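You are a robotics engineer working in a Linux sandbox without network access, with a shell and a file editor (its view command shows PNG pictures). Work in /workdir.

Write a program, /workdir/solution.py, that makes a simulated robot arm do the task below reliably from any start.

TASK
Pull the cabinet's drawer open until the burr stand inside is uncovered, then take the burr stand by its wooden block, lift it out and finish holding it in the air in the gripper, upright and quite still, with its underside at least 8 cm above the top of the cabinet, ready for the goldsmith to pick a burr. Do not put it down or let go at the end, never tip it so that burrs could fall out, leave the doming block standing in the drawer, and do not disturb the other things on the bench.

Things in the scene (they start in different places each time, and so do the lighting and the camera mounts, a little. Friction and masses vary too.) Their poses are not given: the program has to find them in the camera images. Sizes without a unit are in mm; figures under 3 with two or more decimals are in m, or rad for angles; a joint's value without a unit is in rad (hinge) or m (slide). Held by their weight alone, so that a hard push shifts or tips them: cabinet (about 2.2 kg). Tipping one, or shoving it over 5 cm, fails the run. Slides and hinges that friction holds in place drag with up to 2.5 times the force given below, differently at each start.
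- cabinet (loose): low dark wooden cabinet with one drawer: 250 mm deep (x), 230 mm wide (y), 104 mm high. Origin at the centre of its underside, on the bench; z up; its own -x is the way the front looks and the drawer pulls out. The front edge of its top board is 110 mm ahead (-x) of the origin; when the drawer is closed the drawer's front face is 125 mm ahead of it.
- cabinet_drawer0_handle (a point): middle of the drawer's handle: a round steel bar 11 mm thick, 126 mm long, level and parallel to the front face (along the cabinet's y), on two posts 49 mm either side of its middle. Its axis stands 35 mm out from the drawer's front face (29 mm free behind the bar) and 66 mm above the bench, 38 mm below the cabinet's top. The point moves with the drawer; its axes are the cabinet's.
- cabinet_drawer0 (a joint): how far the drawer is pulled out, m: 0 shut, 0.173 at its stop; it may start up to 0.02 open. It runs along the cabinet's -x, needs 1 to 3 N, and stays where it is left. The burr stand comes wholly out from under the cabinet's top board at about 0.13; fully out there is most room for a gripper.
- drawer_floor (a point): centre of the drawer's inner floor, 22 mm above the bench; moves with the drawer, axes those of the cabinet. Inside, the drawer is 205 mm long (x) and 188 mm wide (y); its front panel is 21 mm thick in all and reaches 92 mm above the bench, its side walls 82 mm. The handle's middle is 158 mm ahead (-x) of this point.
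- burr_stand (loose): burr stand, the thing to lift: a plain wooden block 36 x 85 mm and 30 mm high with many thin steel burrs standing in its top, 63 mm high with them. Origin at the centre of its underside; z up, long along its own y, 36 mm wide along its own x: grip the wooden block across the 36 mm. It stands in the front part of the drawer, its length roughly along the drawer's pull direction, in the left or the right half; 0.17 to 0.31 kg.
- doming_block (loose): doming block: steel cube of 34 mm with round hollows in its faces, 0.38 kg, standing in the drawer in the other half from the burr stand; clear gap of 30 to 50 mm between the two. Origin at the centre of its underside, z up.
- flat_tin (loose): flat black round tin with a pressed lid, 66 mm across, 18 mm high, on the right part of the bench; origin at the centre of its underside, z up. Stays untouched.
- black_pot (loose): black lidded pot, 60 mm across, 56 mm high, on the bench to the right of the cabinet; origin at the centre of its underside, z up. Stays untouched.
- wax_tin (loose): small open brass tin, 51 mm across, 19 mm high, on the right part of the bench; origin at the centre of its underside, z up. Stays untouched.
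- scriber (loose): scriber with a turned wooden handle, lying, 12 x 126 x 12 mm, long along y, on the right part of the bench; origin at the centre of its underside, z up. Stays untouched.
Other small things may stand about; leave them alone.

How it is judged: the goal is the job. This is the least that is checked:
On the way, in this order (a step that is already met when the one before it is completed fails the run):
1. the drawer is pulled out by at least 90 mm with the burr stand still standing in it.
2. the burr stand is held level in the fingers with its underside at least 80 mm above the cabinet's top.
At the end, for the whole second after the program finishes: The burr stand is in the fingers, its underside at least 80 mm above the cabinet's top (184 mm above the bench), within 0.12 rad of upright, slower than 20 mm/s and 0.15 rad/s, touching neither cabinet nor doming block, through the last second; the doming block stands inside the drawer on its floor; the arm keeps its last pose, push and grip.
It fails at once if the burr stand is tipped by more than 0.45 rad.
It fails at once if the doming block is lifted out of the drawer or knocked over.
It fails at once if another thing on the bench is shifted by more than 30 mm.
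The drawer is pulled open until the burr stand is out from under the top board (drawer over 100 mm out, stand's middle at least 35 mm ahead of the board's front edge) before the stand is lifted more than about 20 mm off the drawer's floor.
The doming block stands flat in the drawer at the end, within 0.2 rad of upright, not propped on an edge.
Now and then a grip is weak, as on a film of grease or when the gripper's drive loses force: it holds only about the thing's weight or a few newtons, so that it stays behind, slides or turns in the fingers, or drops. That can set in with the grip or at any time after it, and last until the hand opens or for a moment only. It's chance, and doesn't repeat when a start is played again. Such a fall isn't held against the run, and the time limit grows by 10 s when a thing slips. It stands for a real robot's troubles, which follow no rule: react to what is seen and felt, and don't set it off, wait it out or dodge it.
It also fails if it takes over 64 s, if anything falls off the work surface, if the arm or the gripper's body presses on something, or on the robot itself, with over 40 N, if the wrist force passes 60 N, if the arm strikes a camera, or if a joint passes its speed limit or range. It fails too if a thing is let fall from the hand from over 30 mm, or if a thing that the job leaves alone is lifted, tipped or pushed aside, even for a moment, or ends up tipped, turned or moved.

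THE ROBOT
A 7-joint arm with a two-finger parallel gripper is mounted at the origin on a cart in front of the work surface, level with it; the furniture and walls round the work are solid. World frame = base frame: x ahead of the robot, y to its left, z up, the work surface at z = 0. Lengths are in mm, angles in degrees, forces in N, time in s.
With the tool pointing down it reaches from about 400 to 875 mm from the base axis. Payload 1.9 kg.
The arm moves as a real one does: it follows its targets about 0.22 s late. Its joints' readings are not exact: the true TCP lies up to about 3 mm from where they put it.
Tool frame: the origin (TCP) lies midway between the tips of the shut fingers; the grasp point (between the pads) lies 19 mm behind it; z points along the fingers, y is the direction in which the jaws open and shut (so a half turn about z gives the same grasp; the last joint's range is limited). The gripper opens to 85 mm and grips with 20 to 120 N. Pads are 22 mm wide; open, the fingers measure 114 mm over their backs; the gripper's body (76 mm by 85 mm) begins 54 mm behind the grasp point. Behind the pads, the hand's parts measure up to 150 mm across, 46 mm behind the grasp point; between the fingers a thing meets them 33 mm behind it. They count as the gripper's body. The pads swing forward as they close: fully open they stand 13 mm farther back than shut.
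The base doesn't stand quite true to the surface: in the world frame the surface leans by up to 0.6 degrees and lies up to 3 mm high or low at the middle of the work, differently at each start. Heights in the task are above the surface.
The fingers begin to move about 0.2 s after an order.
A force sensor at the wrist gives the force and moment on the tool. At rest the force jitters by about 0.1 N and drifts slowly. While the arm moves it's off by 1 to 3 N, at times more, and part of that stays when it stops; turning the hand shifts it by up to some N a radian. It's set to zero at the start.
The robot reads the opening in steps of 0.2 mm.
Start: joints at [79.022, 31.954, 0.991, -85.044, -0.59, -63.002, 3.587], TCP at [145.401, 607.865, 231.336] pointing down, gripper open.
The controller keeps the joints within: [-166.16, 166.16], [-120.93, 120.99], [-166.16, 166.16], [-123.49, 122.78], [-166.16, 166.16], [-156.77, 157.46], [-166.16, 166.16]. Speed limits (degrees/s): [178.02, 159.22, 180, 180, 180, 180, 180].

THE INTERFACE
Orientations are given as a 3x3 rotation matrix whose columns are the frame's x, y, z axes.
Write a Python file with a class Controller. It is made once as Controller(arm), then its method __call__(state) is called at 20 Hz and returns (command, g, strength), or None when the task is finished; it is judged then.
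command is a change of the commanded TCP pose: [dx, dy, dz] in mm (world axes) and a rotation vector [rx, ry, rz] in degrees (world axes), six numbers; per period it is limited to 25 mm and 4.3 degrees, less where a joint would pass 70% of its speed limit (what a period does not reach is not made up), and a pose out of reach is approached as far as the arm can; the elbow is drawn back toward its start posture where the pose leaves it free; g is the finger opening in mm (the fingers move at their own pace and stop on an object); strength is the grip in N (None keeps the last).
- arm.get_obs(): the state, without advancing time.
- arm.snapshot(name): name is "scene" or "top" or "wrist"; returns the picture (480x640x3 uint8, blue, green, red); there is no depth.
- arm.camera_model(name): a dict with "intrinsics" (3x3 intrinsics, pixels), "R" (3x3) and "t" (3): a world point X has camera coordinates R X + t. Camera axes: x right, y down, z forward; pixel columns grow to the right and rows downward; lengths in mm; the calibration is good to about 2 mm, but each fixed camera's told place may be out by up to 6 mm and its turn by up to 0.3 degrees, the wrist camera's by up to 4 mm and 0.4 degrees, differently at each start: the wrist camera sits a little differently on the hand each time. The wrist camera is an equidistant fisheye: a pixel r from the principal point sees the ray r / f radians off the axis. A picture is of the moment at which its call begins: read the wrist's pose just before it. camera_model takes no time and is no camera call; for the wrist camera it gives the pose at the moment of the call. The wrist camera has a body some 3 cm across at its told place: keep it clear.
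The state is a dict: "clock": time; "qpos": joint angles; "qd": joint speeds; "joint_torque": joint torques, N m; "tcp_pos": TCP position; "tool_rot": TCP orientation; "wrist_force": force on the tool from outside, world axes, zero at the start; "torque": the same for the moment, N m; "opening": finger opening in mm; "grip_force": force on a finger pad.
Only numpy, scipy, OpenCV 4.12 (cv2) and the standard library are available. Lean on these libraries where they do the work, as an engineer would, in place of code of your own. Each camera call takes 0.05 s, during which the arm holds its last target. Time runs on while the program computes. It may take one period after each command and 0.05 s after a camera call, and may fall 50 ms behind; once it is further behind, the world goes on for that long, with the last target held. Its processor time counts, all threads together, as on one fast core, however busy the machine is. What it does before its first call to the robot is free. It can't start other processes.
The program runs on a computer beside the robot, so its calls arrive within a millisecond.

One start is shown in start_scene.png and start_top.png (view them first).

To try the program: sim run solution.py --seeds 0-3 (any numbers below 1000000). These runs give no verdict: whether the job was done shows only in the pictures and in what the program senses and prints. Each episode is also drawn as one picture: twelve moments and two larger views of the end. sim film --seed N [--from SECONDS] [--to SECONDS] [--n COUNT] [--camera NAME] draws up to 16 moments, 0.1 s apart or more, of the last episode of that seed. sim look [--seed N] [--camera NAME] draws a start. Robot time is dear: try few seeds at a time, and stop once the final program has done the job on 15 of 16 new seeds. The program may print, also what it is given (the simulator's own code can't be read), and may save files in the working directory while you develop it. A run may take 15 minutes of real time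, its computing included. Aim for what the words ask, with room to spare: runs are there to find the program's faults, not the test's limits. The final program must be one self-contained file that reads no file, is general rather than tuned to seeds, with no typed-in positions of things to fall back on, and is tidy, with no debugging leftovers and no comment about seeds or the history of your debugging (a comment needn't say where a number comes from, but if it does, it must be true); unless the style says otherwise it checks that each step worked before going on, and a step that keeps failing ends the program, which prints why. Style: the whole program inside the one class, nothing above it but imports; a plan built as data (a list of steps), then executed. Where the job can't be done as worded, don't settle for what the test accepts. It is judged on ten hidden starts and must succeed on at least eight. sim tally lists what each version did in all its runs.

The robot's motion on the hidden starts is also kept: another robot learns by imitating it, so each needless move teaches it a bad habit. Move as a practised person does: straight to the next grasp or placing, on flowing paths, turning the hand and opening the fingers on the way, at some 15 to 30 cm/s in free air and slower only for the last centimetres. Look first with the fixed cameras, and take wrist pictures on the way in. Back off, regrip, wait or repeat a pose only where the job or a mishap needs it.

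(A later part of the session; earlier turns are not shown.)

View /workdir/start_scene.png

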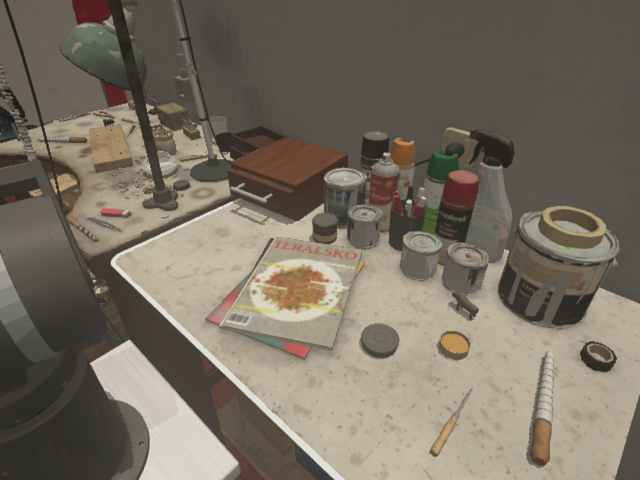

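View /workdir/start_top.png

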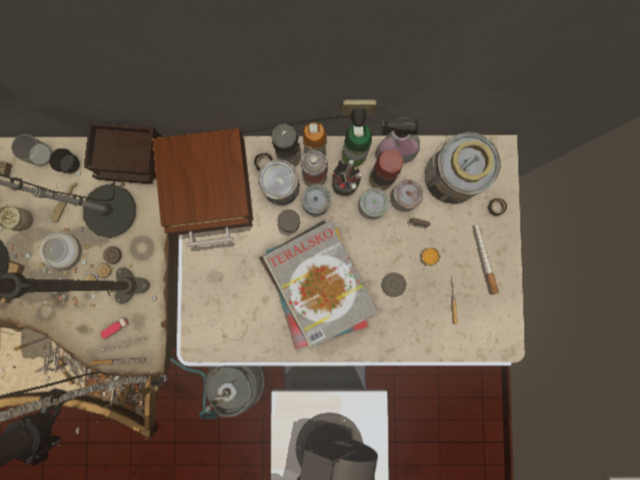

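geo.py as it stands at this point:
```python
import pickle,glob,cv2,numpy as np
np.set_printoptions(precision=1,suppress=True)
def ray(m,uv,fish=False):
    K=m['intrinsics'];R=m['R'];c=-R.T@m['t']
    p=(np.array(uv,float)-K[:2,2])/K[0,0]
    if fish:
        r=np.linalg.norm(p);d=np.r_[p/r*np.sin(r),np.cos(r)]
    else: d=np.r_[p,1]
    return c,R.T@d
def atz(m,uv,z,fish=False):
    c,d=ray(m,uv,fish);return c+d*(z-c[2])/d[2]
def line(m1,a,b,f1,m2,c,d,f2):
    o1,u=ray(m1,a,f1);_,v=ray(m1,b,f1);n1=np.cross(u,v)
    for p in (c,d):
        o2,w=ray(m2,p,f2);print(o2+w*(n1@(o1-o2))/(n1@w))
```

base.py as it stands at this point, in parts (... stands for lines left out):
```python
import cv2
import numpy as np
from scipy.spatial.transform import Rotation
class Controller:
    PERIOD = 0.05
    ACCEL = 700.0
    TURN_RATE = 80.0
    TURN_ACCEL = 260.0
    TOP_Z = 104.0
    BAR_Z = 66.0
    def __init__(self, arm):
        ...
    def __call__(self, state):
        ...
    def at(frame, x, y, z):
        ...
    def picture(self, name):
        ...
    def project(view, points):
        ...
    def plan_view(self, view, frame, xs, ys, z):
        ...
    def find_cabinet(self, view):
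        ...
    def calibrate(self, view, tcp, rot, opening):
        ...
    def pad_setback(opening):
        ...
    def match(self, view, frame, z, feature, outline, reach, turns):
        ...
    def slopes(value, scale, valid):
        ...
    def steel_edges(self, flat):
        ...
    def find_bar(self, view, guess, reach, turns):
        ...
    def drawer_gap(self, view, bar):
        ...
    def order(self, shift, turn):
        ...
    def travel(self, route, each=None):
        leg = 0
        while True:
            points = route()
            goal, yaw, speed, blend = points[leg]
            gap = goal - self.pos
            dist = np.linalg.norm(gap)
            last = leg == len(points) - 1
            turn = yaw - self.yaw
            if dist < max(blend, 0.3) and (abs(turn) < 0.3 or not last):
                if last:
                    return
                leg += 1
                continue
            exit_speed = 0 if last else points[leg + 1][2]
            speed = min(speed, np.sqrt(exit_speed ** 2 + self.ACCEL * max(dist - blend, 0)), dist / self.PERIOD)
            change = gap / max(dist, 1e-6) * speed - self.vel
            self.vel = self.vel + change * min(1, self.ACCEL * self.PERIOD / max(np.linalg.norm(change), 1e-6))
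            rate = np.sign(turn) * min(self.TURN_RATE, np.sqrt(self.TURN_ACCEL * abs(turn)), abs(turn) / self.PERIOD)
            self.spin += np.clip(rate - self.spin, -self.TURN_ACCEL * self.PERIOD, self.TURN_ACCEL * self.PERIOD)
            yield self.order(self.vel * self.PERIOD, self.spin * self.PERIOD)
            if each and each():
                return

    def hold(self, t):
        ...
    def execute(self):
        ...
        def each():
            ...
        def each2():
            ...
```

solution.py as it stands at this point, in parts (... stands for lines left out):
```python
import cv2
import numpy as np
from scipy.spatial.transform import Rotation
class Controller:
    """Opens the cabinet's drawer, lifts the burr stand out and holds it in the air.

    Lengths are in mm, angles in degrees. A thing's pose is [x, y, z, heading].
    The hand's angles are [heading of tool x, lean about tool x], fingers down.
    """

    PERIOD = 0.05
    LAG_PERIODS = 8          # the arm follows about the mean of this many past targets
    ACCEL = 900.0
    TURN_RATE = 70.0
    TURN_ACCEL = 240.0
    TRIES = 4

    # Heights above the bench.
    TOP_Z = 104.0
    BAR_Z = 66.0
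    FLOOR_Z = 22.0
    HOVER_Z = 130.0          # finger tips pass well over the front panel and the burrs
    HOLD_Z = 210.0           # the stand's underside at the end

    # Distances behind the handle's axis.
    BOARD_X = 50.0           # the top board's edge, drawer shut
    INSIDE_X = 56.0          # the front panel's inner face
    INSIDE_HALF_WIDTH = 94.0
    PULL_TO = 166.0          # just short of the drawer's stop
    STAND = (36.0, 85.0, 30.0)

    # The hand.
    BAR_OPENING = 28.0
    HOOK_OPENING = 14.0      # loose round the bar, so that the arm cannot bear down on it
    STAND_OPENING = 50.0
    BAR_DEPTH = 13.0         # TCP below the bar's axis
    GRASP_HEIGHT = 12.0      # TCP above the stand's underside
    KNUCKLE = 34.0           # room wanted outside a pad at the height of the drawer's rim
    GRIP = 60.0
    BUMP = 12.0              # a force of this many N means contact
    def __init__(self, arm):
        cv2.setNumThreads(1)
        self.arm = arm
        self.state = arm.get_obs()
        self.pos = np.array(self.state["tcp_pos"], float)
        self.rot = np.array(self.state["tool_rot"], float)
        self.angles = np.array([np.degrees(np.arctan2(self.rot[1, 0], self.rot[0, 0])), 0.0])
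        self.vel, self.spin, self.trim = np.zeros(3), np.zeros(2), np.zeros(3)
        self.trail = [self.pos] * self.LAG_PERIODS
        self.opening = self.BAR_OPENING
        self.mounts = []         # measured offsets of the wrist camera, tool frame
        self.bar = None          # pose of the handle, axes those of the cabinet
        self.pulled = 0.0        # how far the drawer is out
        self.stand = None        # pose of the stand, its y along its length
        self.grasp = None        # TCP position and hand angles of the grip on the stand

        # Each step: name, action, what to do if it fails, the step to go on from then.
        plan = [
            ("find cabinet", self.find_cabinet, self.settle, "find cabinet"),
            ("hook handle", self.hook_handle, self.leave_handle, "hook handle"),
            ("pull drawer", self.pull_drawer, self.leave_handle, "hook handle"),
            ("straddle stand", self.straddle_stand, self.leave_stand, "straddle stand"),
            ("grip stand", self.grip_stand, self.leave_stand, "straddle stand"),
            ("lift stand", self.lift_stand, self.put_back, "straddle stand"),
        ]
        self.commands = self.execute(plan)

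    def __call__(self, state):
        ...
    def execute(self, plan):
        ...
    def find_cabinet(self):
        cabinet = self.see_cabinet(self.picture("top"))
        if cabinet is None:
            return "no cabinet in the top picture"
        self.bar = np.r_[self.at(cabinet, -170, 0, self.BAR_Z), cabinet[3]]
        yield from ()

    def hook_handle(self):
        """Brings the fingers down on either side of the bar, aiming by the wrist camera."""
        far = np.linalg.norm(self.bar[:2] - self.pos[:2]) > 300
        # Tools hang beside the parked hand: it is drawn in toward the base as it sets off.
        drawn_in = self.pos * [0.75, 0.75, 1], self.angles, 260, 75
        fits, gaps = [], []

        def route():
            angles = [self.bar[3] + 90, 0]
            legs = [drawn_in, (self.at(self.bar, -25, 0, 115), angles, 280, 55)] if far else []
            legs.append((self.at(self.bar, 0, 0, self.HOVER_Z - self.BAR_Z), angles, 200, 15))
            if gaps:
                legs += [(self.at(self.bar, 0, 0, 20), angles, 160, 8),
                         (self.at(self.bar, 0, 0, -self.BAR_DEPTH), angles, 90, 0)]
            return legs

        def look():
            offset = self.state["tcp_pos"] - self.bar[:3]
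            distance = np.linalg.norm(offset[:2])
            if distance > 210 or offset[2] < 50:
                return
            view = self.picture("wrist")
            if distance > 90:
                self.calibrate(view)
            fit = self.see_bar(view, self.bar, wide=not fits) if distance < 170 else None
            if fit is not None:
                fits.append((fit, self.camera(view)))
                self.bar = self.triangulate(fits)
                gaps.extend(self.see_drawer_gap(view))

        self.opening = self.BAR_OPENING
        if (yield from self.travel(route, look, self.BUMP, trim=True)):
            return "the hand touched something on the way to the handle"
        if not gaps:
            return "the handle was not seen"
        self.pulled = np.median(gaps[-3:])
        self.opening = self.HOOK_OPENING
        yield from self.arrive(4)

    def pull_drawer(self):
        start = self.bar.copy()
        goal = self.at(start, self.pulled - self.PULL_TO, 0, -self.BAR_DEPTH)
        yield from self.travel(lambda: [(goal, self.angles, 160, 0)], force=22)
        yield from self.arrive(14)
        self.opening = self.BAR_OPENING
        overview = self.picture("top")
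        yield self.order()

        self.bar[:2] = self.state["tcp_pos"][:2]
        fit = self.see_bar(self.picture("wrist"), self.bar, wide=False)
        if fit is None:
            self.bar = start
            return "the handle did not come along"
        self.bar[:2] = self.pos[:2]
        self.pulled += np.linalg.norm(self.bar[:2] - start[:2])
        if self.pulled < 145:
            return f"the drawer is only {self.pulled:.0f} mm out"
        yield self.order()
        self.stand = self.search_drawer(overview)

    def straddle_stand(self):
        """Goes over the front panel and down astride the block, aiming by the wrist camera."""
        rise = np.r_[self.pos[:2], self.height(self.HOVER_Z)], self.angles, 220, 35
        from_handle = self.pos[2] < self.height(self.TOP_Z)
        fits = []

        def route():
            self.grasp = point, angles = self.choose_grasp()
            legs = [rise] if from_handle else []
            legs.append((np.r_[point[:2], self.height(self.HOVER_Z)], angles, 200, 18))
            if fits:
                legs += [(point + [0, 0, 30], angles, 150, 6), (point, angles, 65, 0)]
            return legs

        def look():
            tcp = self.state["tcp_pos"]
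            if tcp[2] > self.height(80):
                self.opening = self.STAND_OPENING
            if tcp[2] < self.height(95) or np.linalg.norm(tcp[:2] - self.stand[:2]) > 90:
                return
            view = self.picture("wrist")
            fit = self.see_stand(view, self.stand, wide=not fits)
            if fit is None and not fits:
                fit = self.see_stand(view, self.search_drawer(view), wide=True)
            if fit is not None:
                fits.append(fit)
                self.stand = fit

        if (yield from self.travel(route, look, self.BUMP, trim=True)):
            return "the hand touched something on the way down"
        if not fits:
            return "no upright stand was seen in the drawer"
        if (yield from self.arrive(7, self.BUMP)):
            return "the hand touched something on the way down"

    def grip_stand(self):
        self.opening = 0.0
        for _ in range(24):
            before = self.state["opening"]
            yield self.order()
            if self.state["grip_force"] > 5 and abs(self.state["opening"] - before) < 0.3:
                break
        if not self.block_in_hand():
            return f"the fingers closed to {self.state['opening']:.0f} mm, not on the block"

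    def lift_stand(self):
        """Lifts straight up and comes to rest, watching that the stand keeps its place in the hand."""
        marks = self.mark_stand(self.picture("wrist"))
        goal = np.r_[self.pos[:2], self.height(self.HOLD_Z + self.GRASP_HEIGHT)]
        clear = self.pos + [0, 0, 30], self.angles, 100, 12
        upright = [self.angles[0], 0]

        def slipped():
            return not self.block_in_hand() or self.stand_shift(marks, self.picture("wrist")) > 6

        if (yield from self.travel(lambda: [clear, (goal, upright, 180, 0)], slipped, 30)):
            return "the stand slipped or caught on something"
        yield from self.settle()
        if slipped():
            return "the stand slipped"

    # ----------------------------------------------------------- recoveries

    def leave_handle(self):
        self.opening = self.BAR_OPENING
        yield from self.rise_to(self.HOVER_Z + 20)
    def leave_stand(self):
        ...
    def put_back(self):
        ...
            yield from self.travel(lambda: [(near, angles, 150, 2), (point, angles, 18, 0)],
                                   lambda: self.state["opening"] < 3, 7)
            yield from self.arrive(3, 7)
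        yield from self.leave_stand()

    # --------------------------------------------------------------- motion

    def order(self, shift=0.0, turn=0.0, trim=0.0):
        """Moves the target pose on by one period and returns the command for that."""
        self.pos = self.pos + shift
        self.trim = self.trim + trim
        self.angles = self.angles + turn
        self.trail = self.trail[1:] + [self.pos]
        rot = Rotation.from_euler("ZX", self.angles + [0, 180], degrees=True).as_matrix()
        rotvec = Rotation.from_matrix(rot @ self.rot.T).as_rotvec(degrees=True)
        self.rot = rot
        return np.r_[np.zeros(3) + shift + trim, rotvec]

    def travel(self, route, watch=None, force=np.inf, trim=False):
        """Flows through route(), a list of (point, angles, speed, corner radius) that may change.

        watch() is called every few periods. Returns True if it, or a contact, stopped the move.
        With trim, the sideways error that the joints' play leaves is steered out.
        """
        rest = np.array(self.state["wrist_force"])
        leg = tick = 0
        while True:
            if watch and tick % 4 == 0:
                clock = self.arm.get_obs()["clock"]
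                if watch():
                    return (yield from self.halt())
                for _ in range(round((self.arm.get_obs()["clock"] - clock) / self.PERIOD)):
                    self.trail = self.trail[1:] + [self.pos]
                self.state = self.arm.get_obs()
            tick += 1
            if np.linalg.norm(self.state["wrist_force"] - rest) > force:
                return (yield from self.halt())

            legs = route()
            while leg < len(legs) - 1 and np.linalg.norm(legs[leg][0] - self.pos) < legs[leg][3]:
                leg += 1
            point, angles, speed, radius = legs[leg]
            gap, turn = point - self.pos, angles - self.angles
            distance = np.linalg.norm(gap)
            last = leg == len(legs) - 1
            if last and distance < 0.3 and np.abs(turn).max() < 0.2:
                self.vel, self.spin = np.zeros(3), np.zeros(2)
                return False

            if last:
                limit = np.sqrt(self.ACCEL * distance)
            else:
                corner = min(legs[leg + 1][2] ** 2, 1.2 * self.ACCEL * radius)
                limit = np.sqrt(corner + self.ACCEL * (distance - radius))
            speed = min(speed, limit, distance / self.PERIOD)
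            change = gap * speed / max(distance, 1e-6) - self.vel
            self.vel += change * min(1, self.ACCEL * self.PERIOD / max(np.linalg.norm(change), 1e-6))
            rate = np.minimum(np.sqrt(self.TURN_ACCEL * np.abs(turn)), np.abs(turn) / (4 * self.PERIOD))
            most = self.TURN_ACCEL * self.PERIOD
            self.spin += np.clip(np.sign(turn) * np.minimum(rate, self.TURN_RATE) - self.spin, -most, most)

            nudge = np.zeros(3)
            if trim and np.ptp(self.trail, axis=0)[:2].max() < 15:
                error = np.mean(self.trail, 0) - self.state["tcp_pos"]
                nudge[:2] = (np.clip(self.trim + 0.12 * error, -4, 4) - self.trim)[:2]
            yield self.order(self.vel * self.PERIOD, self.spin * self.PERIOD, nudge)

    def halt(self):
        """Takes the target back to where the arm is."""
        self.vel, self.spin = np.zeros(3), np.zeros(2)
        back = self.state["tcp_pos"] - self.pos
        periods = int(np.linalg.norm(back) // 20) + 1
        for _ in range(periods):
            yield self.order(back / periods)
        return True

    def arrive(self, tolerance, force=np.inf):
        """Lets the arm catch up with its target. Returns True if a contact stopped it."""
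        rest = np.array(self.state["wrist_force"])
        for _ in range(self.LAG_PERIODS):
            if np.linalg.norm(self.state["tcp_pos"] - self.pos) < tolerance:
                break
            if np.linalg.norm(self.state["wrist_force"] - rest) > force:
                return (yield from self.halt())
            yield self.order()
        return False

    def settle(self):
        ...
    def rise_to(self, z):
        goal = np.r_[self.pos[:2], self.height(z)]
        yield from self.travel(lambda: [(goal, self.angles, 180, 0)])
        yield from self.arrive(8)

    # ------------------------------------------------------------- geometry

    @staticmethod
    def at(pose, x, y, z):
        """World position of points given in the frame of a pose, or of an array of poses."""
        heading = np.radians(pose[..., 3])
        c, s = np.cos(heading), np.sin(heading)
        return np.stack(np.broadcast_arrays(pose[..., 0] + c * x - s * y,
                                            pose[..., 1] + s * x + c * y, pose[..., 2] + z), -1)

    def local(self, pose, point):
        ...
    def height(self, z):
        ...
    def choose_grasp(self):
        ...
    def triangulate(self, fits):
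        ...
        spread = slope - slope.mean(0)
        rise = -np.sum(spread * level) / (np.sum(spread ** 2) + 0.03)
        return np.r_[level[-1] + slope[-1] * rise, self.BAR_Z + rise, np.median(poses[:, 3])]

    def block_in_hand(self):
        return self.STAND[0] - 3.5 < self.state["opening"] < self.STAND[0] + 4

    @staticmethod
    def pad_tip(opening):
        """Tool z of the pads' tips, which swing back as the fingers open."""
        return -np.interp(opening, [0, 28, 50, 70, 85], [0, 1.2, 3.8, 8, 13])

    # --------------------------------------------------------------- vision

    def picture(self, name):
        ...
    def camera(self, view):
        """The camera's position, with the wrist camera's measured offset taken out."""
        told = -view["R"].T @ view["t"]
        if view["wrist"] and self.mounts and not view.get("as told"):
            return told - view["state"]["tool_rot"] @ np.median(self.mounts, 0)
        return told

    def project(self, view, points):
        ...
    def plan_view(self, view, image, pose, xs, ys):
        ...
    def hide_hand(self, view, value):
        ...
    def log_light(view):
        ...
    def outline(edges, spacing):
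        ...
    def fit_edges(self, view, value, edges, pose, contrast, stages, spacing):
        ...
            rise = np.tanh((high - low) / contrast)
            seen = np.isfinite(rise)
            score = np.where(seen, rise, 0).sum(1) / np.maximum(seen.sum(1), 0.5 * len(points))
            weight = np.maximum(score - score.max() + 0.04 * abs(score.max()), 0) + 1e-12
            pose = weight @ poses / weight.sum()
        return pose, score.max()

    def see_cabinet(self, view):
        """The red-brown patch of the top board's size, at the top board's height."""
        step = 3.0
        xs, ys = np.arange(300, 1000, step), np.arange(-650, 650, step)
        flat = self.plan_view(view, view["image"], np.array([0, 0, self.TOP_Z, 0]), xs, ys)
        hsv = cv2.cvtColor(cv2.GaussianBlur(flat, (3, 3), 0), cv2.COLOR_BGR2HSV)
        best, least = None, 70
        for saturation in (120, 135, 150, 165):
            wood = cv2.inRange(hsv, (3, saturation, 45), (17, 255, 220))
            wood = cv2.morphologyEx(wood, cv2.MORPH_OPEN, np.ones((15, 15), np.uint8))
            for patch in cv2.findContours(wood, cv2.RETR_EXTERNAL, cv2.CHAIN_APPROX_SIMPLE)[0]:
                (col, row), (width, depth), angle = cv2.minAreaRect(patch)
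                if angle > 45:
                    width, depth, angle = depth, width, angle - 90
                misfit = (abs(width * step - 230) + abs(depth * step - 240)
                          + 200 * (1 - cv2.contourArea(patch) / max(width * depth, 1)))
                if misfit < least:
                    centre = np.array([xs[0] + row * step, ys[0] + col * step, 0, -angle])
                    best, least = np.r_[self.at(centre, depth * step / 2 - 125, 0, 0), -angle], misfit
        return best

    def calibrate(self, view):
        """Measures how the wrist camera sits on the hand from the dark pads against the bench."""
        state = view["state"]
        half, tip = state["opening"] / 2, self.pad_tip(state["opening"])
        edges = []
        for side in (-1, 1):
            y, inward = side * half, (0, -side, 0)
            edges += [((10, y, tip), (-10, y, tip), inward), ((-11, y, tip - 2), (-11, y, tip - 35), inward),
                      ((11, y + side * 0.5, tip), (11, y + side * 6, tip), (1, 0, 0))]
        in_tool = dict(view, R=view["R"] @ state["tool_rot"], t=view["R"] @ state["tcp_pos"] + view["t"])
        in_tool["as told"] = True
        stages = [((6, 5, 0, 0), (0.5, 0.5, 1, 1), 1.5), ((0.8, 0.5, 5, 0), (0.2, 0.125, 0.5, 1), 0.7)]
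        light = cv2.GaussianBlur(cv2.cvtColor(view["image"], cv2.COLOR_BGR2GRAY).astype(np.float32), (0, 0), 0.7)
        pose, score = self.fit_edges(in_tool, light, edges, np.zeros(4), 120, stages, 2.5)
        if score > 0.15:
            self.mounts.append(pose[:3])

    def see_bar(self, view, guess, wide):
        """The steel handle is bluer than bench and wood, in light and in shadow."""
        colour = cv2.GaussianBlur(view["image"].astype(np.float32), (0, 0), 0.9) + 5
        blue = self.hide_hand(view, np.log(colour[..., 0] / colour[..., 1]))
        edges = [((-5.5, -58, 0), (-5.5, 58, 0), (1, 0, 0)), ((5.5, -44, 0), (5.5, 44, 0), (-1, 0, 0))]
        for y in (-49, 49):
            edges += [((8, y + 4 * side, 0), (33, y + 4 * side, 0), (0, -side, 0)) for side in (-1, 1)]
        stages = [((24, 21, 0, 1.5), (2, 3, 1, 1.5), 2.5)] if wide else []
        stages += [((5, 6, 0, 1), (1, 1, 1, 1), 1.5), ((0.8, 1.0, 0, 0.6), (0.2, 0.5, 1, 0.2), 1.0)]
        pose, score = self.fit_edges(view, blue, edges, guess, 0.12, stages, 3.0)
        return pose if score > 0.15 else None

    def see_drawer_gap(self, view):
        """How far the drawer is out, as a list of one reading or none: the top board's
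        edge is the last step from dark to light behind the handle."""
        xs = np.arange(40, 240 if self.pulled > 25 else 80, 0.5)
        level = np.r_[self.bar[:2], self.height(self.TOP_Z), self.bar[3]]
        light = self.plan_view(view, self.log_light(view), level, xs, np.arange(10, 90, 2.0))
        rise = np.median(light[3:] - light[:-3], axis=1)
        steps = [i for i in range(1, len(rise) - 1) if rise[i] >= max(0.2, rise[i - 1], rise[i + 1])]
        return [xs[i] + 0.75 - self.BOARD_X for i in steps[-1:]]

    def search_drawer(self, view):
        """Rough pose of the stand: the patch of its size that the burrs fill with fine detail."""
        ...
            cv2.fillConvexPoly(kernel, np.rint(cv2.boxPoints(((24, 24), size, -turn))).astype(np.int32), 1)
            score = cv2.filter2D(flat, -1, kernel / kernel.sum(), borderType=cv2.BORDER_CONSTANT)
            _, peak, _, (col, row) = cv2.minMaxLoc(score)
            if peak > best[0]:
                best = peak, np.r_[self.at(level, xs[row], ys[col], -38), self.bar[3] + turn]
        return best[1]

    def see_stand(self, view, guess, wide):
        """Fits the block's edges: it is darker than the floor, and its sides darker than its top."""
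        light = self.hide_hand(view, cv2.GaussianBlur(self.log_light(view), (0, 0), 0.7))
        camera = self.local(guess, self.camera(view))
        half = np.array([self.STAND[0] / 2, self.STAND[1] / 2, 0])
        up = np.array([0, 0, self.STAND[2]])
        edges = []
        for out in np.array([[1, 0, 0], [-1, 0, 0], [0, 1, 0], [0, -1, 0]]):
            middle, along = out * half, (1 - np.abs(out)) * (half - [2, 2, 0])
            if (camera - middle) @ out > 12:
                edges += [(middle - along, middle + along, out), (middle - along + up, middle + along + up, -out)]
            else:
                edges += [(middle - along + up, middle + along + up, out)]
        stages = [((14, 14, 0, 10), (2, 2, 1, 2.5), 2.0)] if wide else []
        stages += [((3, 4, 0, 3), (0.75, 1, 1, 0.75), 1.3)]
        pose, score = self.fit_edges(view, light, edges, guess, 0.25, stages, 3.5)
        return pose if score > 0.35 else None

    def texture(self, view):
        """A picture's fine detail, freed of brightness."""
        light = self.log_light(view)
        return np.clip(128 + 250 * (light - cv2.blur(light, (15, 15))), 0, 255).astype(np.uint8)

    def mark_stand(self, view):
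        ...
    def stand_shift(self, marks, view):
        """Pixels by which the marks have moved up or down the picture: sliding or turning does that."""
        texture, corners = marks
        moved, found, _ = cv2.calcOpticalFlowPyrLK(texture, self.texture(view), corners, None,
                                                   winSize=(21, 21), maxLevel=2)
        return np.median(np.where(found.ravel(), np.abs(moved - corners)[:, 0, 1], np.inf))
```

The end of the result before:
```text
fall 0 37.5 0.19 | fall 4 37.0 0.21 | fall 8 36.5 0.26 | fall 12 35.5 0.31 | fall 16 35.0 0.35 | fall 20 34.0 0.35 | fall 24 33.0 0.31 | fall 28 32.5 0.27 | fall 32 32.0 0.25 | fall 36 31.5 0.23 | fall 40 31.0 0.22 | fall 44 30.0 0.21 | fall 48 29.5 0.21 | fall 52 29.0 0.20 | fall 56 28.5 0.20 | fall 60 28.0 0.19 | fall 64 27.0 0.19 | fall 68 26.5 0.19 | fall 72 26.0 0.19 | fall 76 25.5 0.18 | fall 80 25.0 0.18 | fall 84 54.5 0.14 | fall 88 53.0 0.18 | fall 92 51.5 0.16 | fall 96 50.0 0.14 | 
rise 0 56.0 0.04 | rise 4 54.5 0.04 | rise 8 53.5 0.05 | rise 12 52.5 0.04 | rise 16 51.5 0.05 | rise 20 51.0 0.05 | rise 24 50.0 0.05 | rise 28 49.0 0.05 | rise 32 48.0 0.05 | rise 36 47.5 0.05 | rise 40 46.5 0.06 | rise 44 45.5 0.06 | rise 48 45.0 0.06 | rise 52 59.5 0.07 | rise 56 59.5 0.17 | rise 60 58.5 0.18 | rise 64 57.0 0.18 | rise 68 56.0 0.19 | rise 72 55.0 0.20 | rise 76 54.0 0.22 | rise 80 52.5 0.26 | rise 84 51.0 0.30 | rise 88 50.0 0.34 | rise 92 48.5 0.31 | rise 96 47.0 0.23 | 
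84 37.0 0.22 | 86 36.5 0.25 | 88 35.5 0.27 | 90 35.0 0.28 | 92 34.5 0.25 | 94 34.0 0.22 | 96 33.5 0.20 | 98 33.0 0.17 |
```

```bash
cd /workdir; python3 - <<'E'
s=open('solution.py').read()
a=s.index('    @staticmethod\n    def outline(');b=s.index('    def see_cabinet(')
s=s[:a]+'''    def fit_edges(self, view, layers, pose, stages):
        """Finds the pose at which images rise across a model's edges, along their normals.

        A layer is (image, contrast, edges); an edge is (start, end, normal, number of samples).
        A stage searches a grid: (reach, step) along x, y, z and heading, and the probes' gap in
        pixels. A change of z follows the line of sight. Returns the pose and a score up to 1.
        """
        samples = [(np.vstack([np.linspace(start, end, count) for start, end, _, count in edges]),
                    np.vstack([[normal] * count for _, _, normal, count in edges]))
                   for _, _, edges in layers]
        for reach, step, gap in stages:
            axes = [np.arange(-r, r + s / 2, s) for r, s in zip(reach, step)]
            dx, dy, dz, turn = (g.ravel() for g in np.meshgrid(*axes))
            sight = self.camera(view) - pose[:3]
            poses = np.c_[self.at(pose, dx, dy, 0) + dz[:, None] * sight / sight[2], pose[3] + turn]
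            rises = []
            for (image, contrast, _), (points, normals) in zip(layers, samples):
                here, beside = (self.project(view, self.at(pose, *p.T)) for p in (points, points + normals))
                probe = (beside - here) * gap / np.linalg.norm(beside - here, axis=1, keepdims=True)
                pixels = self.project(view, self.at(np.float32(poses[:, None]), *np.float32(points.T)))
                high, low = (cv2.remap(image, pixels + k * probe, None, cv2.INTER_LINEAR, borderValue=np.nan)
                             for k in (1, -1))
                rises.append(np.tanh((high - low) / contrast))
            rise = np.hstack(rises)
            seen = np.isfinite(rise)
            score = np.where(seen, rise, 0).sum(1) / np.maximum(seen.sum(1), 0.6 * seen.shape[1])
            best = score.argmax()
            near = np.linalg.norm((poses - poses[best])[:, :3], axis=1) < 2 * max(step[:3])
            weight = near * np.maximum(score - score[best] + 0.04 * abs(score[best]) + 1e-6, 0)
            pose = weight @ poses / weight.sum()
        return pose, score[best]

'''+s[b:]
s=s.replace('''[((10, y, tip), (-10, y, tip), inward), ((-11, y, tip - 2), (-11, y, tip - 35), inward),
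                      ((11, y + side * 0.5, tip), (11, y + side * 6, tip), (1, 0, 0))]''','''[((9, y, tip), (-9, y, tip), inward, 8),
                      ((-11, y, tip - 3), (-11, y, tip - 34), inward, 13),
                      ((11, y + side, tip), (11, y + 5 * side, tip), (1, 0, 0), 4)]''')
s=s.replace("self.fit_edges(in_tool, light, edges, np.zeros(4), 120, stages, 2.5)","self.fit_edges(in_tool, [(light, 120, edges)], np.zeros(4), stages)")
a=s.index('    def see_bar(');b=s.index('    def see_drawer_gap(')
s=s[:a]+'''    def see_bar(self, view, guess, wide):
        """Fits the handle, which is bluer than bench and wood, and the dark face behind it."""
        colour = cv2.GaussianBlur(view["image"].astype(np.float32), (0, 0), 0.9) + 5
        blue = self.hide_hand(view, np.log(colour[..., 0] / colour[..., 1]))
        light = self.hide_hand(view, cv2.GaussianBlur(self.log_light(view), (0, 0), 0.7))
        steel = [((-5.5, -56, 0), (-5.5, 56, 0), (1, 0, 0), 20), ((5.5, -42, 0), (5.5, 42, 0), (-1, 0, 0), 20)]
        face = [((35, -40, -48.5), (35, 40, -48.5), (-1, 0, 0), 14), ((35, -60, 24), (35, 100, 24), (1, 0, 0), 20)]
        for post in (-49, 49):
            face.append(((35, post - 2, 0), (35, post + 2, 0), (-1, 0, 0), 3))
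            for side in (-1, 1):
                y = post + 4 * side
                steel.append(((9, y, 0), (32, y, 0), (0, -side, 0), 4))
                face.append(((27, y, 0), (33, y, 0), (0, -side, 0), 3))
        stages = [((26, 22, 0, 2), (2, 2, 1, 2), 2.0)] if wide else []
        stages += [((6, 5, 0, 1), (1, 1, 1, 1), 1.5), ((0.8, 1.0, 0, 0.6), (0.2, 0.5, 1, 0.2), 1.0)]
        pose, score = self.fit_edges(view, [(blue, 0.08, steel), (light, 0.4, face)], guess, stages)
        return pose if score > 0.3 else None

'''+s[b:]
a=s.index('        edges = []\n        for out in');b=s.index('    def texture(')
s=s[:a]+'''        edges = []
        for out in np.array([[1, 0, 0], [-1, 0, 0], [0, 1, 0], [0, -1, 0]]):
            middle, along = out * half, (1 - np.abs(out)) * (half - [3, 3, 0])
            start, end, count = middle - along, middle + along, 18 if out[0] else 12
            if (camera - middle) @ out > 12:
                edges += [(start, end, out, count), (start + up, end + up, -out, count)]
            else:
                edges.append((start + up, end + up, out, count))
        stages = [((14, 22, 0, 12), (2, 2, 1, 3), 2.0)] if wide else []
        stages += [((3, 6, 0, 3), (0.75, 1, 1, 0.75), 1.3)]
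        pose, score = self.fit_edges(view, [(light, 0.25, edges)], guess, stages)
        return pose if score > 0.4 else None

'''+s[b:]
# top camera offset
s=s.replace('''        self.bar = None          # pose''','''        self.top_error = np.zeros(3)     # how far off the top camera places things
        self.cabinet = None      # as the top camera placed it
        self.bar = None          # pose''')
s=s.replace('''        cabinet = self.see_cabinet(self.picture("top"))
        if cabinet is None:
            return "no cabinet in the top picture"
        self.bar = np.r_[self.at(cabinet, -170, 0, self.BAR_Z), cabinet[3]]''','''        self.cabinet = self.see_cabinet(self.picture("top"))
        if self.cabinet is None:
            return "no cabinet in the top picture"
        self.bar = np.r_[self.at(self.cabinet, -self.ORIGIN_X - 10, 0, self.BAR_Z), self.cabinet[3]]''')
s=s.replace('''    INSIDE_X = 56.0 ''','''    ORIGIN_X = 160.0         # the cabinet's middle, drawer shut
    INSIDE_X = 56.0 ''')
s=s.replace('''        self.opening = self.HOOK_OPENING
''','''        self.top_error[:2] = (self.cabinet[:3] - self.at(self.bar, self.ORIGIN_X + self.pulled, 0, 0))[:2]
        self.opening = self.HOOK_OPENING
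''')
s=s.replace('''        """The camera's position, with the wrist camera's measured offset taken out."""
        told = -view["R"].T @ view["t"]
        if view["wrist"] and self.mounts and not view.get("as told"):''','''        """The camera's position, with its measured error taken out."""
        told = -view["R"].T @ view["t"]
        if not view["wrist"]:
            return told - self.top_error
        if self.mounts and not view.get("as told"):''')
open('solution.py','w').write(s)
s=open('wrap.txt').read()
s=s.replace("'fit%.2f'%a[3]","'fit%.2f'%a[0][0][1]").replace("fit0.12","fit0.08")
open('wrap.txt','w').write(s)
E
cat > t9.py <<'E'
from geo import *
import solution,time,sys
np.set_printoptions(precision=1,linewidth=200)
c=solution.Controller.__new__(solution.Controller)
fe=c.fit_edges
def spy(*a,**k):
    t=time.time();r=fe(*a,**k);c.last=(round(float(r[1]),2),round(time.time()-t,3));return r
c.fit_edges=spy
for f in sorted(glob.glob('d/r_*.pkl')):
    P,L=pickle.load(open(f,'rb'))
    c.mounts=[];c.pulled=0;c.top_error=np.zeros(3)
    cab=c.see_cabinet(P[0]);c.bar=np.r_[c.at(cab,-170,0,66),cab[3]];print(f,c.bar);fits=[];gaps=[]
    for p in P[1:]:
        if p['st']['clock']>3.3 or p['name']!='wrist':break
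        d=np.linalg.norm(p['st']['tcp_pos'][:2]-c.bar[:2])
        if d>90: c.calibrate(p)
        if d>170: continue
        b=c.see_bar(p,c.bar,not fits)
        if b is None: print('none',c.last);continue
        fits.append((b,c.camera(p)));c.bar=c.triangulate(fits);gaps+=c.see_drawer_gap(p);print('  %3.0f'%d,b,c.last,c.bar,np.array(gaps[-1:]))
    print('  mount',np.median(c.mounts,0),'top err',(cab[:3]-c.at(c.bar,160+np.median(gaps[-3:]),0,0))[:2])
    tops=[i for i,p in enumerate(P) if p['name']=='top']
    if len(tops)>2:
        c.top_error[:2]=(cab[:3]-c.at(c.bar,160+np.median(gaps[-3:]),0,0))[:2];k=tops[1]
        c.bar[:2]=P[k+1]['st']['tcp_pos'][:2];print('held',c.see_bar(P[k+1],c.bar,False),c.last)
        c.bar[:2]=P[k+2]['est']['bar'][:2];c.pulled=166;s=c.search_drawer(P[k]);print('top',s)
        for p in P[k+2:k+5]: print(c.see_stand(p,s,True),c.last,c.search_drawer(p))
E
python3 t9.py
```

```text
d/r_424.5.pkl [541.9 342.8  66.   -3.8]
  122 [552.2 347.7  66.   -4.4] (0.75, 0.014) [552.2 347.7  66.   -4.4] [0.2]
   84 [551.7 347.9  66.   -4.5] (0.7, 0.004) [551.4 348.2  67.   -4.4] [0.2]
   47 [551.1 348.5  67.   -4.5] (0.75, 0.004) [550.9 348.8  68.1  -4.5] [0.8]
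   17 [551.2 348.4  68.1  -4.3] (0.71, 0.005) [551.3 348.3  67.9  -4.4] [0.8]
    5 [551.3 348.7  67.9  -4.5] (0.69, 0.004) [551.3 348.7  67.7  -4.5] [0.8]
  mount [ 2.4  1.  -0. ] top err [-0.  -4.6]
held [392.3 360.3  67.7  -4.3] (0.63, 0.005)
top [526.9 385.9  23.7 -16.5]
[508.3 375.7  23.7 -12.2] (0.67, 0.016) [509.3 391.3  23.7 -10.5]
[507.1 371.   23.7 -11.6] (0.49, 0.012) [511.3 391.2  23.7 -16.5]
[507.3 371.8  23.7 -12. ] (0.48, 0.015) [511.3 391.2  23.7 -16.5]
d/r_428.0.pkl [516.2 331.7  66.    3.4]
  164 [507.8 334.7  66.    3.9] (0.71, 0.014) [507.8 334.7  66.    3.9] [15.8]
   95 [507.  334.7  66.    3.5] (0.68, 0.004) [506.5 335.2  67.4   3.7] [15.8]
   54 [506.3 335.1  67.4   3.7] (0.69, 0.004) [506.1 335.3  68.1   3.7] [16.2]
   23 [506.5 335.1  68.1   3.9] (0.69, 0.004) [506.5 335.   67.8   3.8] [16.2]
    7 [506.5 335.3  67.8   3.7] (0.68, 0.004) [506.5 335.3  67.8   3.7] [16.2]
    4 [506.5 335.4  67.8   3.7] (0.66, 0.004) [506.5 335.4  67.8   3.7] [15.8]
  mount [-1.2 -1.4 -2.7] top err [ 3.5 -5.1]
d/r_431.3.pkl [536.  335.5  66.   -0. ]
  119 [527.4 340.   66.   -0.6] (0.52, 0.014) [527.4 340.   66.   -0.6] [9.2]
   63 [527.5 340.   66.   -0.7] (0.54, 0.004) [527.6 339.9  65.8  -0.6] [9.8]
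   32 [527.4 339.8  65.8  -0.8] (0.51, 0.005) [527.3 339.9  66.   -0.7] [9.8]
    9 [527.4 339.7  66.   -0.5] (0.45, 0.004) [527.4 339.7  66.   -0.6] [10.2]
    5 [527.2 339.8  66.   -0.6] (0.44, 0.005) [527.2 339.9  66.2  -0.6] [10.2]
  mount [-0.6  1.6 -2.5] top err [ 8.5 -2.6]
d/r_431.5.pkl [530.1 341.3  66.    1.5]
  112 [524.8 338.2  66.    2. ] (0.65, 0.014) [524.8 338.2  66.    2. ] [10.2]
   63 [523.8 338.5  66.    1.8] (0.67, 0.004) [523.3 339.2  68.    1.9] [10.2]
   31 [523.1 338.6  68.    1.8] (0.66, 0.004) [523.  338.9  69.    1.8] [10.2]
    8 [522.8 339.   69.    1.8] (0.58, 0.004) [522.8 339.2  69.6   1.8] [9.8]
    4 [522.9 339.2  69.6   2. ] (0.55, 0.005) [522.9 339.3  69.8   1.8] [9.8]
  mount [-3.5  0.6 -1. ] top err [7.5 0.9]
d/r_435.3.pkl [522.3 339.4  66.   -1.7]
  167 [520.5 350.1  66.   -1.6] (0.7, 0.013) [520.5 350.1  66.   -1.6] [11.2]
  101 [520.3 350.2  66.   -1.9] (0.63, 0.004) [520.  350.3  66.6  -1.7] [12.2]
   60 [520.2 350.3  66.6  -2. ] (0.64, 0.004) [520.2 350.3  66.5  -1.9] [12.2]
   29 [520.7 350.2  66.5  -2.2] (0.64, 0.004) [520.7 350.   65.8  -1.9] [12.8]
    8 [521.4 350.   65.8  -2. ] (0.57, 0.004) [521.4 349.7  64.9  -2. ] [12.8]
    4 [521.5 350.1  64.9  -2.1] (0.56, 0.005) [521.5 350.   64.4  -2. ] [12.8]
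  mount [-0.1  0.2 -3.5] top err [-1.9 -9.7]
d/r_442.6.pkl [535.5 355.1  66.   -4.8]
  113 [537.3 354.7  66.   -4.9] (0.57, 0.013) [537.3 354.7  66.   -4.9] [5.8]
   71 [536.5 354.6  66.   -5. ] (0.56, 0.004) [536.1 355.   67.4  -4.9] [5.8]
   36 [535.8 355.6  67.4  -5. ] (0.59, 0.004) [535.6 356.   68.8  -5. ] [5.2]
    4 [535.4 355.7  68.8  -5. ] (0.49, 0.004) [535.4 355.9  69.6  -5. ] [5.2]
    8 [535.4 355.7  69.6  -4.8] (0.47, 0.004) [535.5 355.7  69.8  -5. ] [5.2]
  mount [-0.4 -1.1 -2.9] top err [ 4.8 -0.4]
d/r_446.4.pkl [516.8 320.8  66.    2.7]
  168 [522.1 318.8  66.    3.8] (0.72, 0.015) [522.1 318.8  66.    3.8] [5.8]
  112 [520.8 318.9  66.    3.3] (0.68, 0.004) [519.8 319.9  68.6   3.5] [6.2]
   64 [519.7 319.5  68.6   3.3] (0.66, 0.004) [519.5 319.7  69.2   3.3] [6.2]
   32 [519.8 319.5  69.2   3.2] (0.62, 0.004) [519.8 319.5  69.1   3.3] [6.2]
    9 [520.2 319.5  69.1   3.4] (0.56, 0.004) [520.2 319.4  68.6   3.3] [6.8]
    5 [520.2 319.6  68.6   3.3] (0.54, 0.004) [520.3 319.5  68.4   3.3] [6.8]
  mount [-2.8 -2.5  0.5] top err [-0.1 -0.4]
d/r_448.1.pkl [523.2 305.3  66.    5.8]
  117 [521.7 309.   66.    5.9] (0.61, 0.014) [521.7 309.   66.    5.9] [9.2]
   67 [521.2 309.   66.    6. ] (0.62, 0.004) [520.9 309.3  67.    5.9] [9.2]
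   34 [520.7 309.4  67.    6. ] (0.61, 0.004) [520.5 309.7  67.8   6. ] [9.2]
   11 [520.4 309.5  67.8   5.9] (0.55, 0.004) [520.4 309.6  68.2   5.9] [9.2]
  mount [-2.7  1.3 -2.5] top err [ 3.6 -4.5]
held [370.1 293.6  68.2   5.6] (0.51, 0.004)
top [512.5 264.8  24.2  11.9]
[498.7 268.   24.2  11.2] (0.81, 0.017) [476.6 281.2  24.2 -54.1]
[498.7 268.6  24.2  11.2] (0.54, 0.018) [495.8 271.1  24.2  11.9]
[498.7 268.7  24.2  11.4] (0.71, 0.014) [497.8 271.3  24.2  11.9]
d/r_457.9.pkl [541.1 360.7  66.   -8.4]
  119 [549.8 361.9  66.   -7.8] (0.67, 0.013) [549.8 361.9  66.   -7.8] [5.2]
   82 [549.3 361.9  66.   -7.9] (0.68, 0.004) [549.  362.2  67.   -7.9] [5.2]
   45 [548.8 362.2  67.   -8.1] (0.69, 0.004) [548.7 362.5  67.8  -7.9] [5.8]
   15 [548.6 362.5  67.8  -8.1] (0.67, 0.004) [548.6 362.7  68.1  -8. ] [5.8]
    8 [548.5 362.5  68.1  -8.2] (0.66, 0.004) [548.5 362.6  68.3  -8.1] [5.8]
  mount [0.2 0.1 2. ] top err [-3.4 -3.5]
d/r_459.1.pkl [521.4 330.8  66.    5.7]
  169 [529.5 326.5  66.    6.7] (0.57, 0.013) [529.5 326.5  66.    6.7] [4.8]
  116 [529.  327.   66.    6.1] (0.5, 0.005) [528.4 327.5  67.4   6.4] [5.2]
   68 [528.6 327.2  67.4   6.1] (0.5, 0.005) [528.6 327.1  67.2   6.1] [5.2]
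   36 [528.7 327.1  67.2   5.9] (0.46, 0.005) [528.7 327.   67.1   6.1] [5.8]
   11 [529.1 326.9  67.1   6.3] (0.43, 0.004) [529.2 326.7  66.6   6.1] [5.8]
    7 [528.9 327.1  66.6   5.9] (0.41, 0.004) [528.9 327.1  66.6   6.1] [6.2]
  mount [-2.1 -2.7 -2.3] top err [-3.2  3. ]
```

```bash
cd /workdir; cat > t10.py <<'E'
from geo import *
import solution
c=solution.Controller.__new__(solution.Controller)
P,L=pickle.load(open('d/r_424.5.pkl','rb'));c.mounts=list(P[9]['est']['mounts']);r=[]
for p in P[9:12]:
    im=cv2.resize(p['image'][100:380,220:500],None,fx=2.3,fy=2.3,interpolation=cv2.INTER_CUBIC)
    for y,col in ((372,(0,0,255)),(391.5,(0,255,0))):
        f=np.array([507.5+(y-372)*.21,y,23.7,-11.6])
        for q in c.project(p,c.at(f,np.array([-18,18,18,-18]),np.array([-42.5,-42.5,42.5,42.5]),30)): cv2.circle(im,tuple(np.rint((q-[220,100]+.5)*2.3-.5).astype(int)),2,col,-1)
    r.append(im);print(c.camera(p),c.see_stand(p,f,False))
cv2.imwrite('a.png',np.hstack(r))
E
python3 t10.py
```

View /workdir/a.png

```text
[470.8 434.7 276.8] [511.4 391.5  23.7 -11.5]
[511.9 440.1 275.9] [511.3 392.1  23.7 -12. ]
[529.6 443.2 258.6] [511.8 392.5  23.7 -12. ]
```

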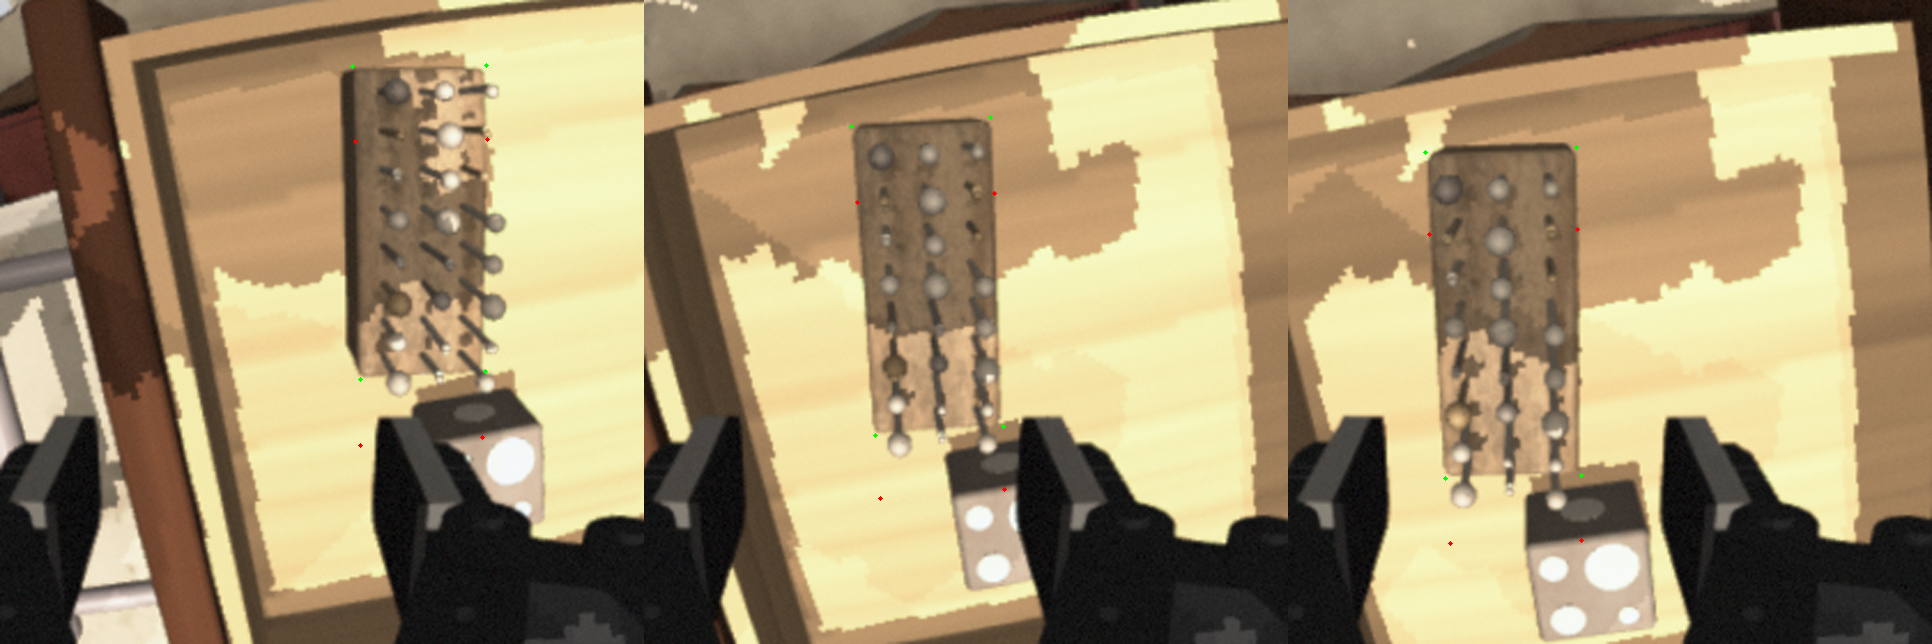

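```bash
cd /workdir; python3 - <<'E'
s=open('solution.py').read()
def rep(a,b):
    global s
    assert a in s,a
    s=s.replace(a,b)
rep("    LAG_PERIODS = 8          # the arm follows about the mean of this many past targets\n","")
rep('''        self.vel, self.spin, self.trim = np.zeros(3), np.zeros(2), np.zeros(3)
        self.trail = [self.pos] * self.LAG_PERIODS
''','''        self.vel, self.spin = np.zeros(3), np.zeros(2)
''')
s=s.replace(", trim=True","")
rep("shift=0.0, turn=0.0, trim=0.0","shift=(0, 0, 0), turn=(0, 0)")
rep("        self.trim = self.trim + trim\n","")
rep("        self.trail = self.trail[1:] + [self.pos]\n        rot","        rot")
rep("np.r_[np.zeros(3) + shift + trim, rotvec]","np.r_[shift, rotvec]")
rep(", force=np.inf, trim=False)",", force=np.inf)")
rep("        With trim, the sideways error that the joints' play leaves is steered out.\n","")
a=s.index("            if watch and tick");b=s.index("            legs = route()")
s=s[:a]+'''            pushed = np.linalg.norm(self.state["wrist_force"] - rest) > force
            if pushed or (watch and tick % 4 == 0 and watch()):
                return (yield from self.halt())
            tick += 1

'''+s[b:]
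a=s.index("\n            nudge = np.zeros");b=s.index("    def halt(")
s=s[:a]+"            yield self.order(self.vel * self.PERIOD, self.spin * self.PERIOD)\n\n"+s[b:]
rep("range(self.LAG_PERIODS)","range(8)")
a=s.index("    def pull_drawer(");b=s.index("    def grip_stand(")
s=s[:a]+'''    def pull_drawer(self):
        start = self.bar.copy()
        goal = self.at(start, self.pulled - self.PULL_TO, 0, -self.BAR_DEPTH)
        yield from self.travel(lambda: [(goal, self.angles, 160, 0)], force=22)
        yield from self.arrive(14)
        self.opening = self.BAR_OPENING
        overview = self.picture("top")
        yield self.order()

        view = self.picture("wrist")
        if self.see_bar(view, np.r_[view["state"]["tcp_pos"][:2], start[2:]], wide=False) is None:
            return "the handle did not come along"
        self.bar[:2] = self.pos[:2]
        self.pulled += np.linalg.norm(self.bar[:2] - start[:2])
        if self.pulled < 145:
            return f"the drawer is only {self.pulled:.0f} mm out"
        yield self.order()
        # The drawer was still moving when the top picture was taken.
        travel_since = np.r_[(self.pos - overview["state"]["tcp_pos"])[:2], 0]
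        self.stand = self.search_drawer(dict(overview, t=overview["t"] - overview["R"] @ travel_since))

    def straddle_stand(self):
        """Goes over the front panel and down astride the block, aiming by the wrist camera."""
        from_handle = self.pos[2] < self.height(self.TOP_Z)
        rise = self.at(self.bar, 8, 0, self.HOVER_Z - self.BAR_Z), self.angles, 220, 35
        seen = False

        def route():
            self.grasp = point, angles = self.choose_grasp()
            legs = [rise] if from_handle else []
            legs.append((np.r_[point[:2], self.height(self.HOVER_Z)], angles, 200, 18))
            if seen:
                legs += [(point + [0, 0, 30], angles, 150, 6), (point, angles, 65, 0)]
            return legs

        def look():
            nonlocal seen
            tcp = self.state["tcp_pos"]
            distance = np.linalg.norm(tcp[:2] - self.stand[:2])
            if tcp[2] > self.height(80):
                self.opening = self.STAND_OPENING
            if tcp[2] < self.height(100) or distance > 115:
                return
            view = self.picture("wrist")
            guesses = [self.stand] + ([self.search_drawer(view)] if distance < 70 else [])
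            fit = self.see_stand(view, guesses)
            if fit is not None:
                self.stand, seen = fit, True

        if (yield from self.travel(route, look, self.BUMP)) or (yield from self.arrive(7, self.BUMP)):
            return "the hand touched something on the way down"
        if not seen:
            return "no upright stand was seen in the drawer"

'''+s[b:]
a=s.index("    def lift_stand(");b=s.index("        if (yield from self.travel(lambda: [clear")
s=s[:a]+'''    def lift_stand(self):
        """Lifts straight up and comes to rest, watching that the stand keeps its place in the hand."""
        clear = self.pos + [0, 0, 30], self.angles, 100, 12
        goal = np.r_[self.pos[:2], self.height(self.HOLD_Z + self.GRASP_HEIGHT)]
        upright = [self.angles[0], 0]
        marks = None

        def slipped():
            nonlocal marks
            if not self.block_in_hand():
                return True
            view = self.picture("wrist")
            marks = marks or self.mark_stand(view)
            return self.stand_shift(marks, view) > 6

'''+s[b:]
a=s.index("    def see_stand(");b=s.index("    def texture(")
s=s[:a]+'''    def stand_edges(self, view, pose):
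        """The block's edges in sight: it is darker than the floor, its sides darker than its top."""
        camera = self.local(pose, self.camera(view))
        half = np.array([self.STAND[0] / 2, self.STAND[1] / 2, 0])
        up = np.array([0, 0, self.STAND[2]])
        edges = []
        for out in np.array([[1, 0, 0], [-1, 0, 0], [0, 1, 0], [0, -1, 0]]):
            middle, along = out * half, (1 - np.abs(out)) * (half - [3, 3, 0])
            start, end, count = middle - along, middle + along, 18 if out[0] else 12
            if (camera - middle) @ out > 12:
                edges += [(start, end, out, count), (start + up, end + up, -out, count)]
            else:
                edges.append((start + up, end + up, out, count))
        return edges

    def see_stand(self, view, guesses):
        """The best fit of the block's edges near any of the guesses."""
        light = self.hide_hand(view, cv2.GaussianBlur(self.log_light(view), (0, 0), 0.7))
        stages = [((12, 16, 0, 12), (2, 2, 1, 3), 2.0), ((3, 6, 0, 3), (0.75, 1, 1, 0.75), 1.3)]
        best, most = None, 0.4
        for pose in guesses:
            for stage in stages:
                pose, score = self.fit_edges(view, [(light, 0.25, self.stand_edges(view, pose))], pose, [stage])
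            if score > most:
                best, most = pose, score
        return best

'''+s[b:]
rep('''        texture, corners = marks
''','''        texture, corners = marks
        if corners is None:
            return np.inf
''')
open('solution.py','w').write(s)
s=open('wrap.txt').read()
s=s.replace(", trim=s.trim.copy()","").replace("'min stand score',min(e[3] for e in s._ev if e[1]=='fit0.25'),","'stand scores',[e[3] for e in s._ev if e[1]=='fit0.25'][1::2],")
open('wrap.txt','w').write(s)
E
mv d/r_* old/; cat solution.py wrap.txt > dev.py; sim run dev.py --seeds 5,7,1,2,3,4 | grep -v -e printed
```

```text
seed 5: ran (11.85 s)
  peaks (forces smoothed over 0.04 s; joint_speed as a share of its limit): {'wrist_N': 11.78, 'joint_speed': 0.22}
    Done: the burr stand is held upright above the cabinet.
    tag 424.5 mount [ 2.4  1.  -0. ] bar [386.6 361.5  67.7  -4.5] pulled 166 stand [123.6  39.9] -8 lean 0.0
    end open 34.6 F [ 0.4 -0.  -3. ] z 224 shift [0.  0.1 0.1 0.1 0.1 0.1 0.2 0.2] stand scores [0.75, 0.78, 0.76, 0.73, 0.71, 0.75, 0.74] min bar 0.63
seed 7: ran (11.65 s)
  peaks (forces smoothed over 0.04 s; joint_speed as a share of its limit): {'wrist_N': 11.86, 'joint_speed': 0.21}
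    Done: the burr stand is held upright above the cabinet.
    tag 442.6 mount [-0.5 -1.1 -2.7] bar [375.8 369.9  69.7  -5. ] pulled 166 stand [130.4 -42. ] 5 lean 0.0
    end open 34.6 F [ 0.  -0.2 -2.1] z 226 shift [0.  0.5 0.5 0.4 0.4 0.5 0.4 0.4] stand scores [0.82, 0.86, 0.26, 0.62, 0.63, 0.59, 0.6] min bar 0.47
seed 1: ran (11.9 s)
  peaks (forces smoothed over 0.04 s; joint_speed as a share of its limit): {'wrist_N': 9.77, 'joint_speed': 0.32}
    Done: the burr stand is held upright above the cabinet.
    tag 459.1 mount [-2.  -2.7 -2.4] bar [369.7 309.7  66.6   6.1] pulled 166 stand [122.3 -38. ] 1 lean 0.0
    end open 34.6 F [ 0.6  0.4 -1.8] z 224 shift [0.  0.  0.1 0.1 0.1 0.1 0.1 0.1] stand scores [0.66, 0.69, 0.71, 0.44, 0.42, 0.49, 0.47] min bar 0.43
seed 2: ran (11.6 s)
  peaks (forces smoothed over 0.04 s; joint_speed as a share of its limit): {'wrist_N': 10.87, 'joint_speed': 0.27}
    Done: the burr stand is held upright above the cabinet.
    tag 431.5 mount [-3.5  0.6 -1. ] bar [367.1 334.4  69.6   1.8] pulled 166 stand [127.7  39. ] 5 lean 0.0
    end open 34.6 F [ 0.   0.  -2.3] z 226 shift [0.  0.  0.5 0.2 0.3 0.3 0.6 0.1] stand scores [0.74, 0.76, 0.74, 0.61, 0.63, 0.67, 0.66] min bar 0.56
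seed 3: ran (11.75 s)
  peaks (forces smoothed over 0.04 s; joint_speed as a share of its limit): {'wrist_N': 16.4, 'joint_speed': 0.24}
    Done: the burr stand is held upright above the cabinet.
    tag 435.3 mount [-0.1  0.2 -3.5] bar [368.2 355.   64.9  -1.9] pulled 166 stand [144.7 -42.8] 1 lean 0.0
    end open 34.6 F [-0.2 -0.2 -2. ] z 221 shift [0.  0.1 0.1 0.1 0.1 0.1 0.1 0.1] stand scores [0.74, 0.63, 0.2, 0.49, 0.5, 0.49, 0.48] min bar 0.52
seed 4: ran (11.75 s)
  peaks (forces smoothed over 0.04 s; joint_speed as a share of its limit): {'wrist_N': 12.51, 'joint_speed': 0.2}
    Done: the burr stand is held upright above the cabinet.
    tag 457.9 mount [0.3 0.1 1.5] bar [389.9 384.8  67.8  -8. ] pulled 166 stand [136.4 -41. ] 1 lean 0.0
    end open 34.6 F [ 0.2  0.3 -2.3] z 224 shift [0.  0.  0.1 0.1 0.1 0.1 0.1 0.1] stand scores [0.79, 0.89, 0.28, 0.65, 0.65, 0.73, 0.73] min bar 0.57
seed 1 drawn, picture: /workdir/pics/film_32_1.png
seed 2 drawn, picture: /workdir/pics/film_32_2.png
seed 3 drawn, picture: /workdir/pics/film_32_3.png
seed 4 drawn, picture: /workdir/pics/film_32_4.png
seed 5 drawn, picture: /workdir/pics/film_32_5.png
seed 7 drawn, picture: /workdir/pics/film_32_7.png
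6 run
```

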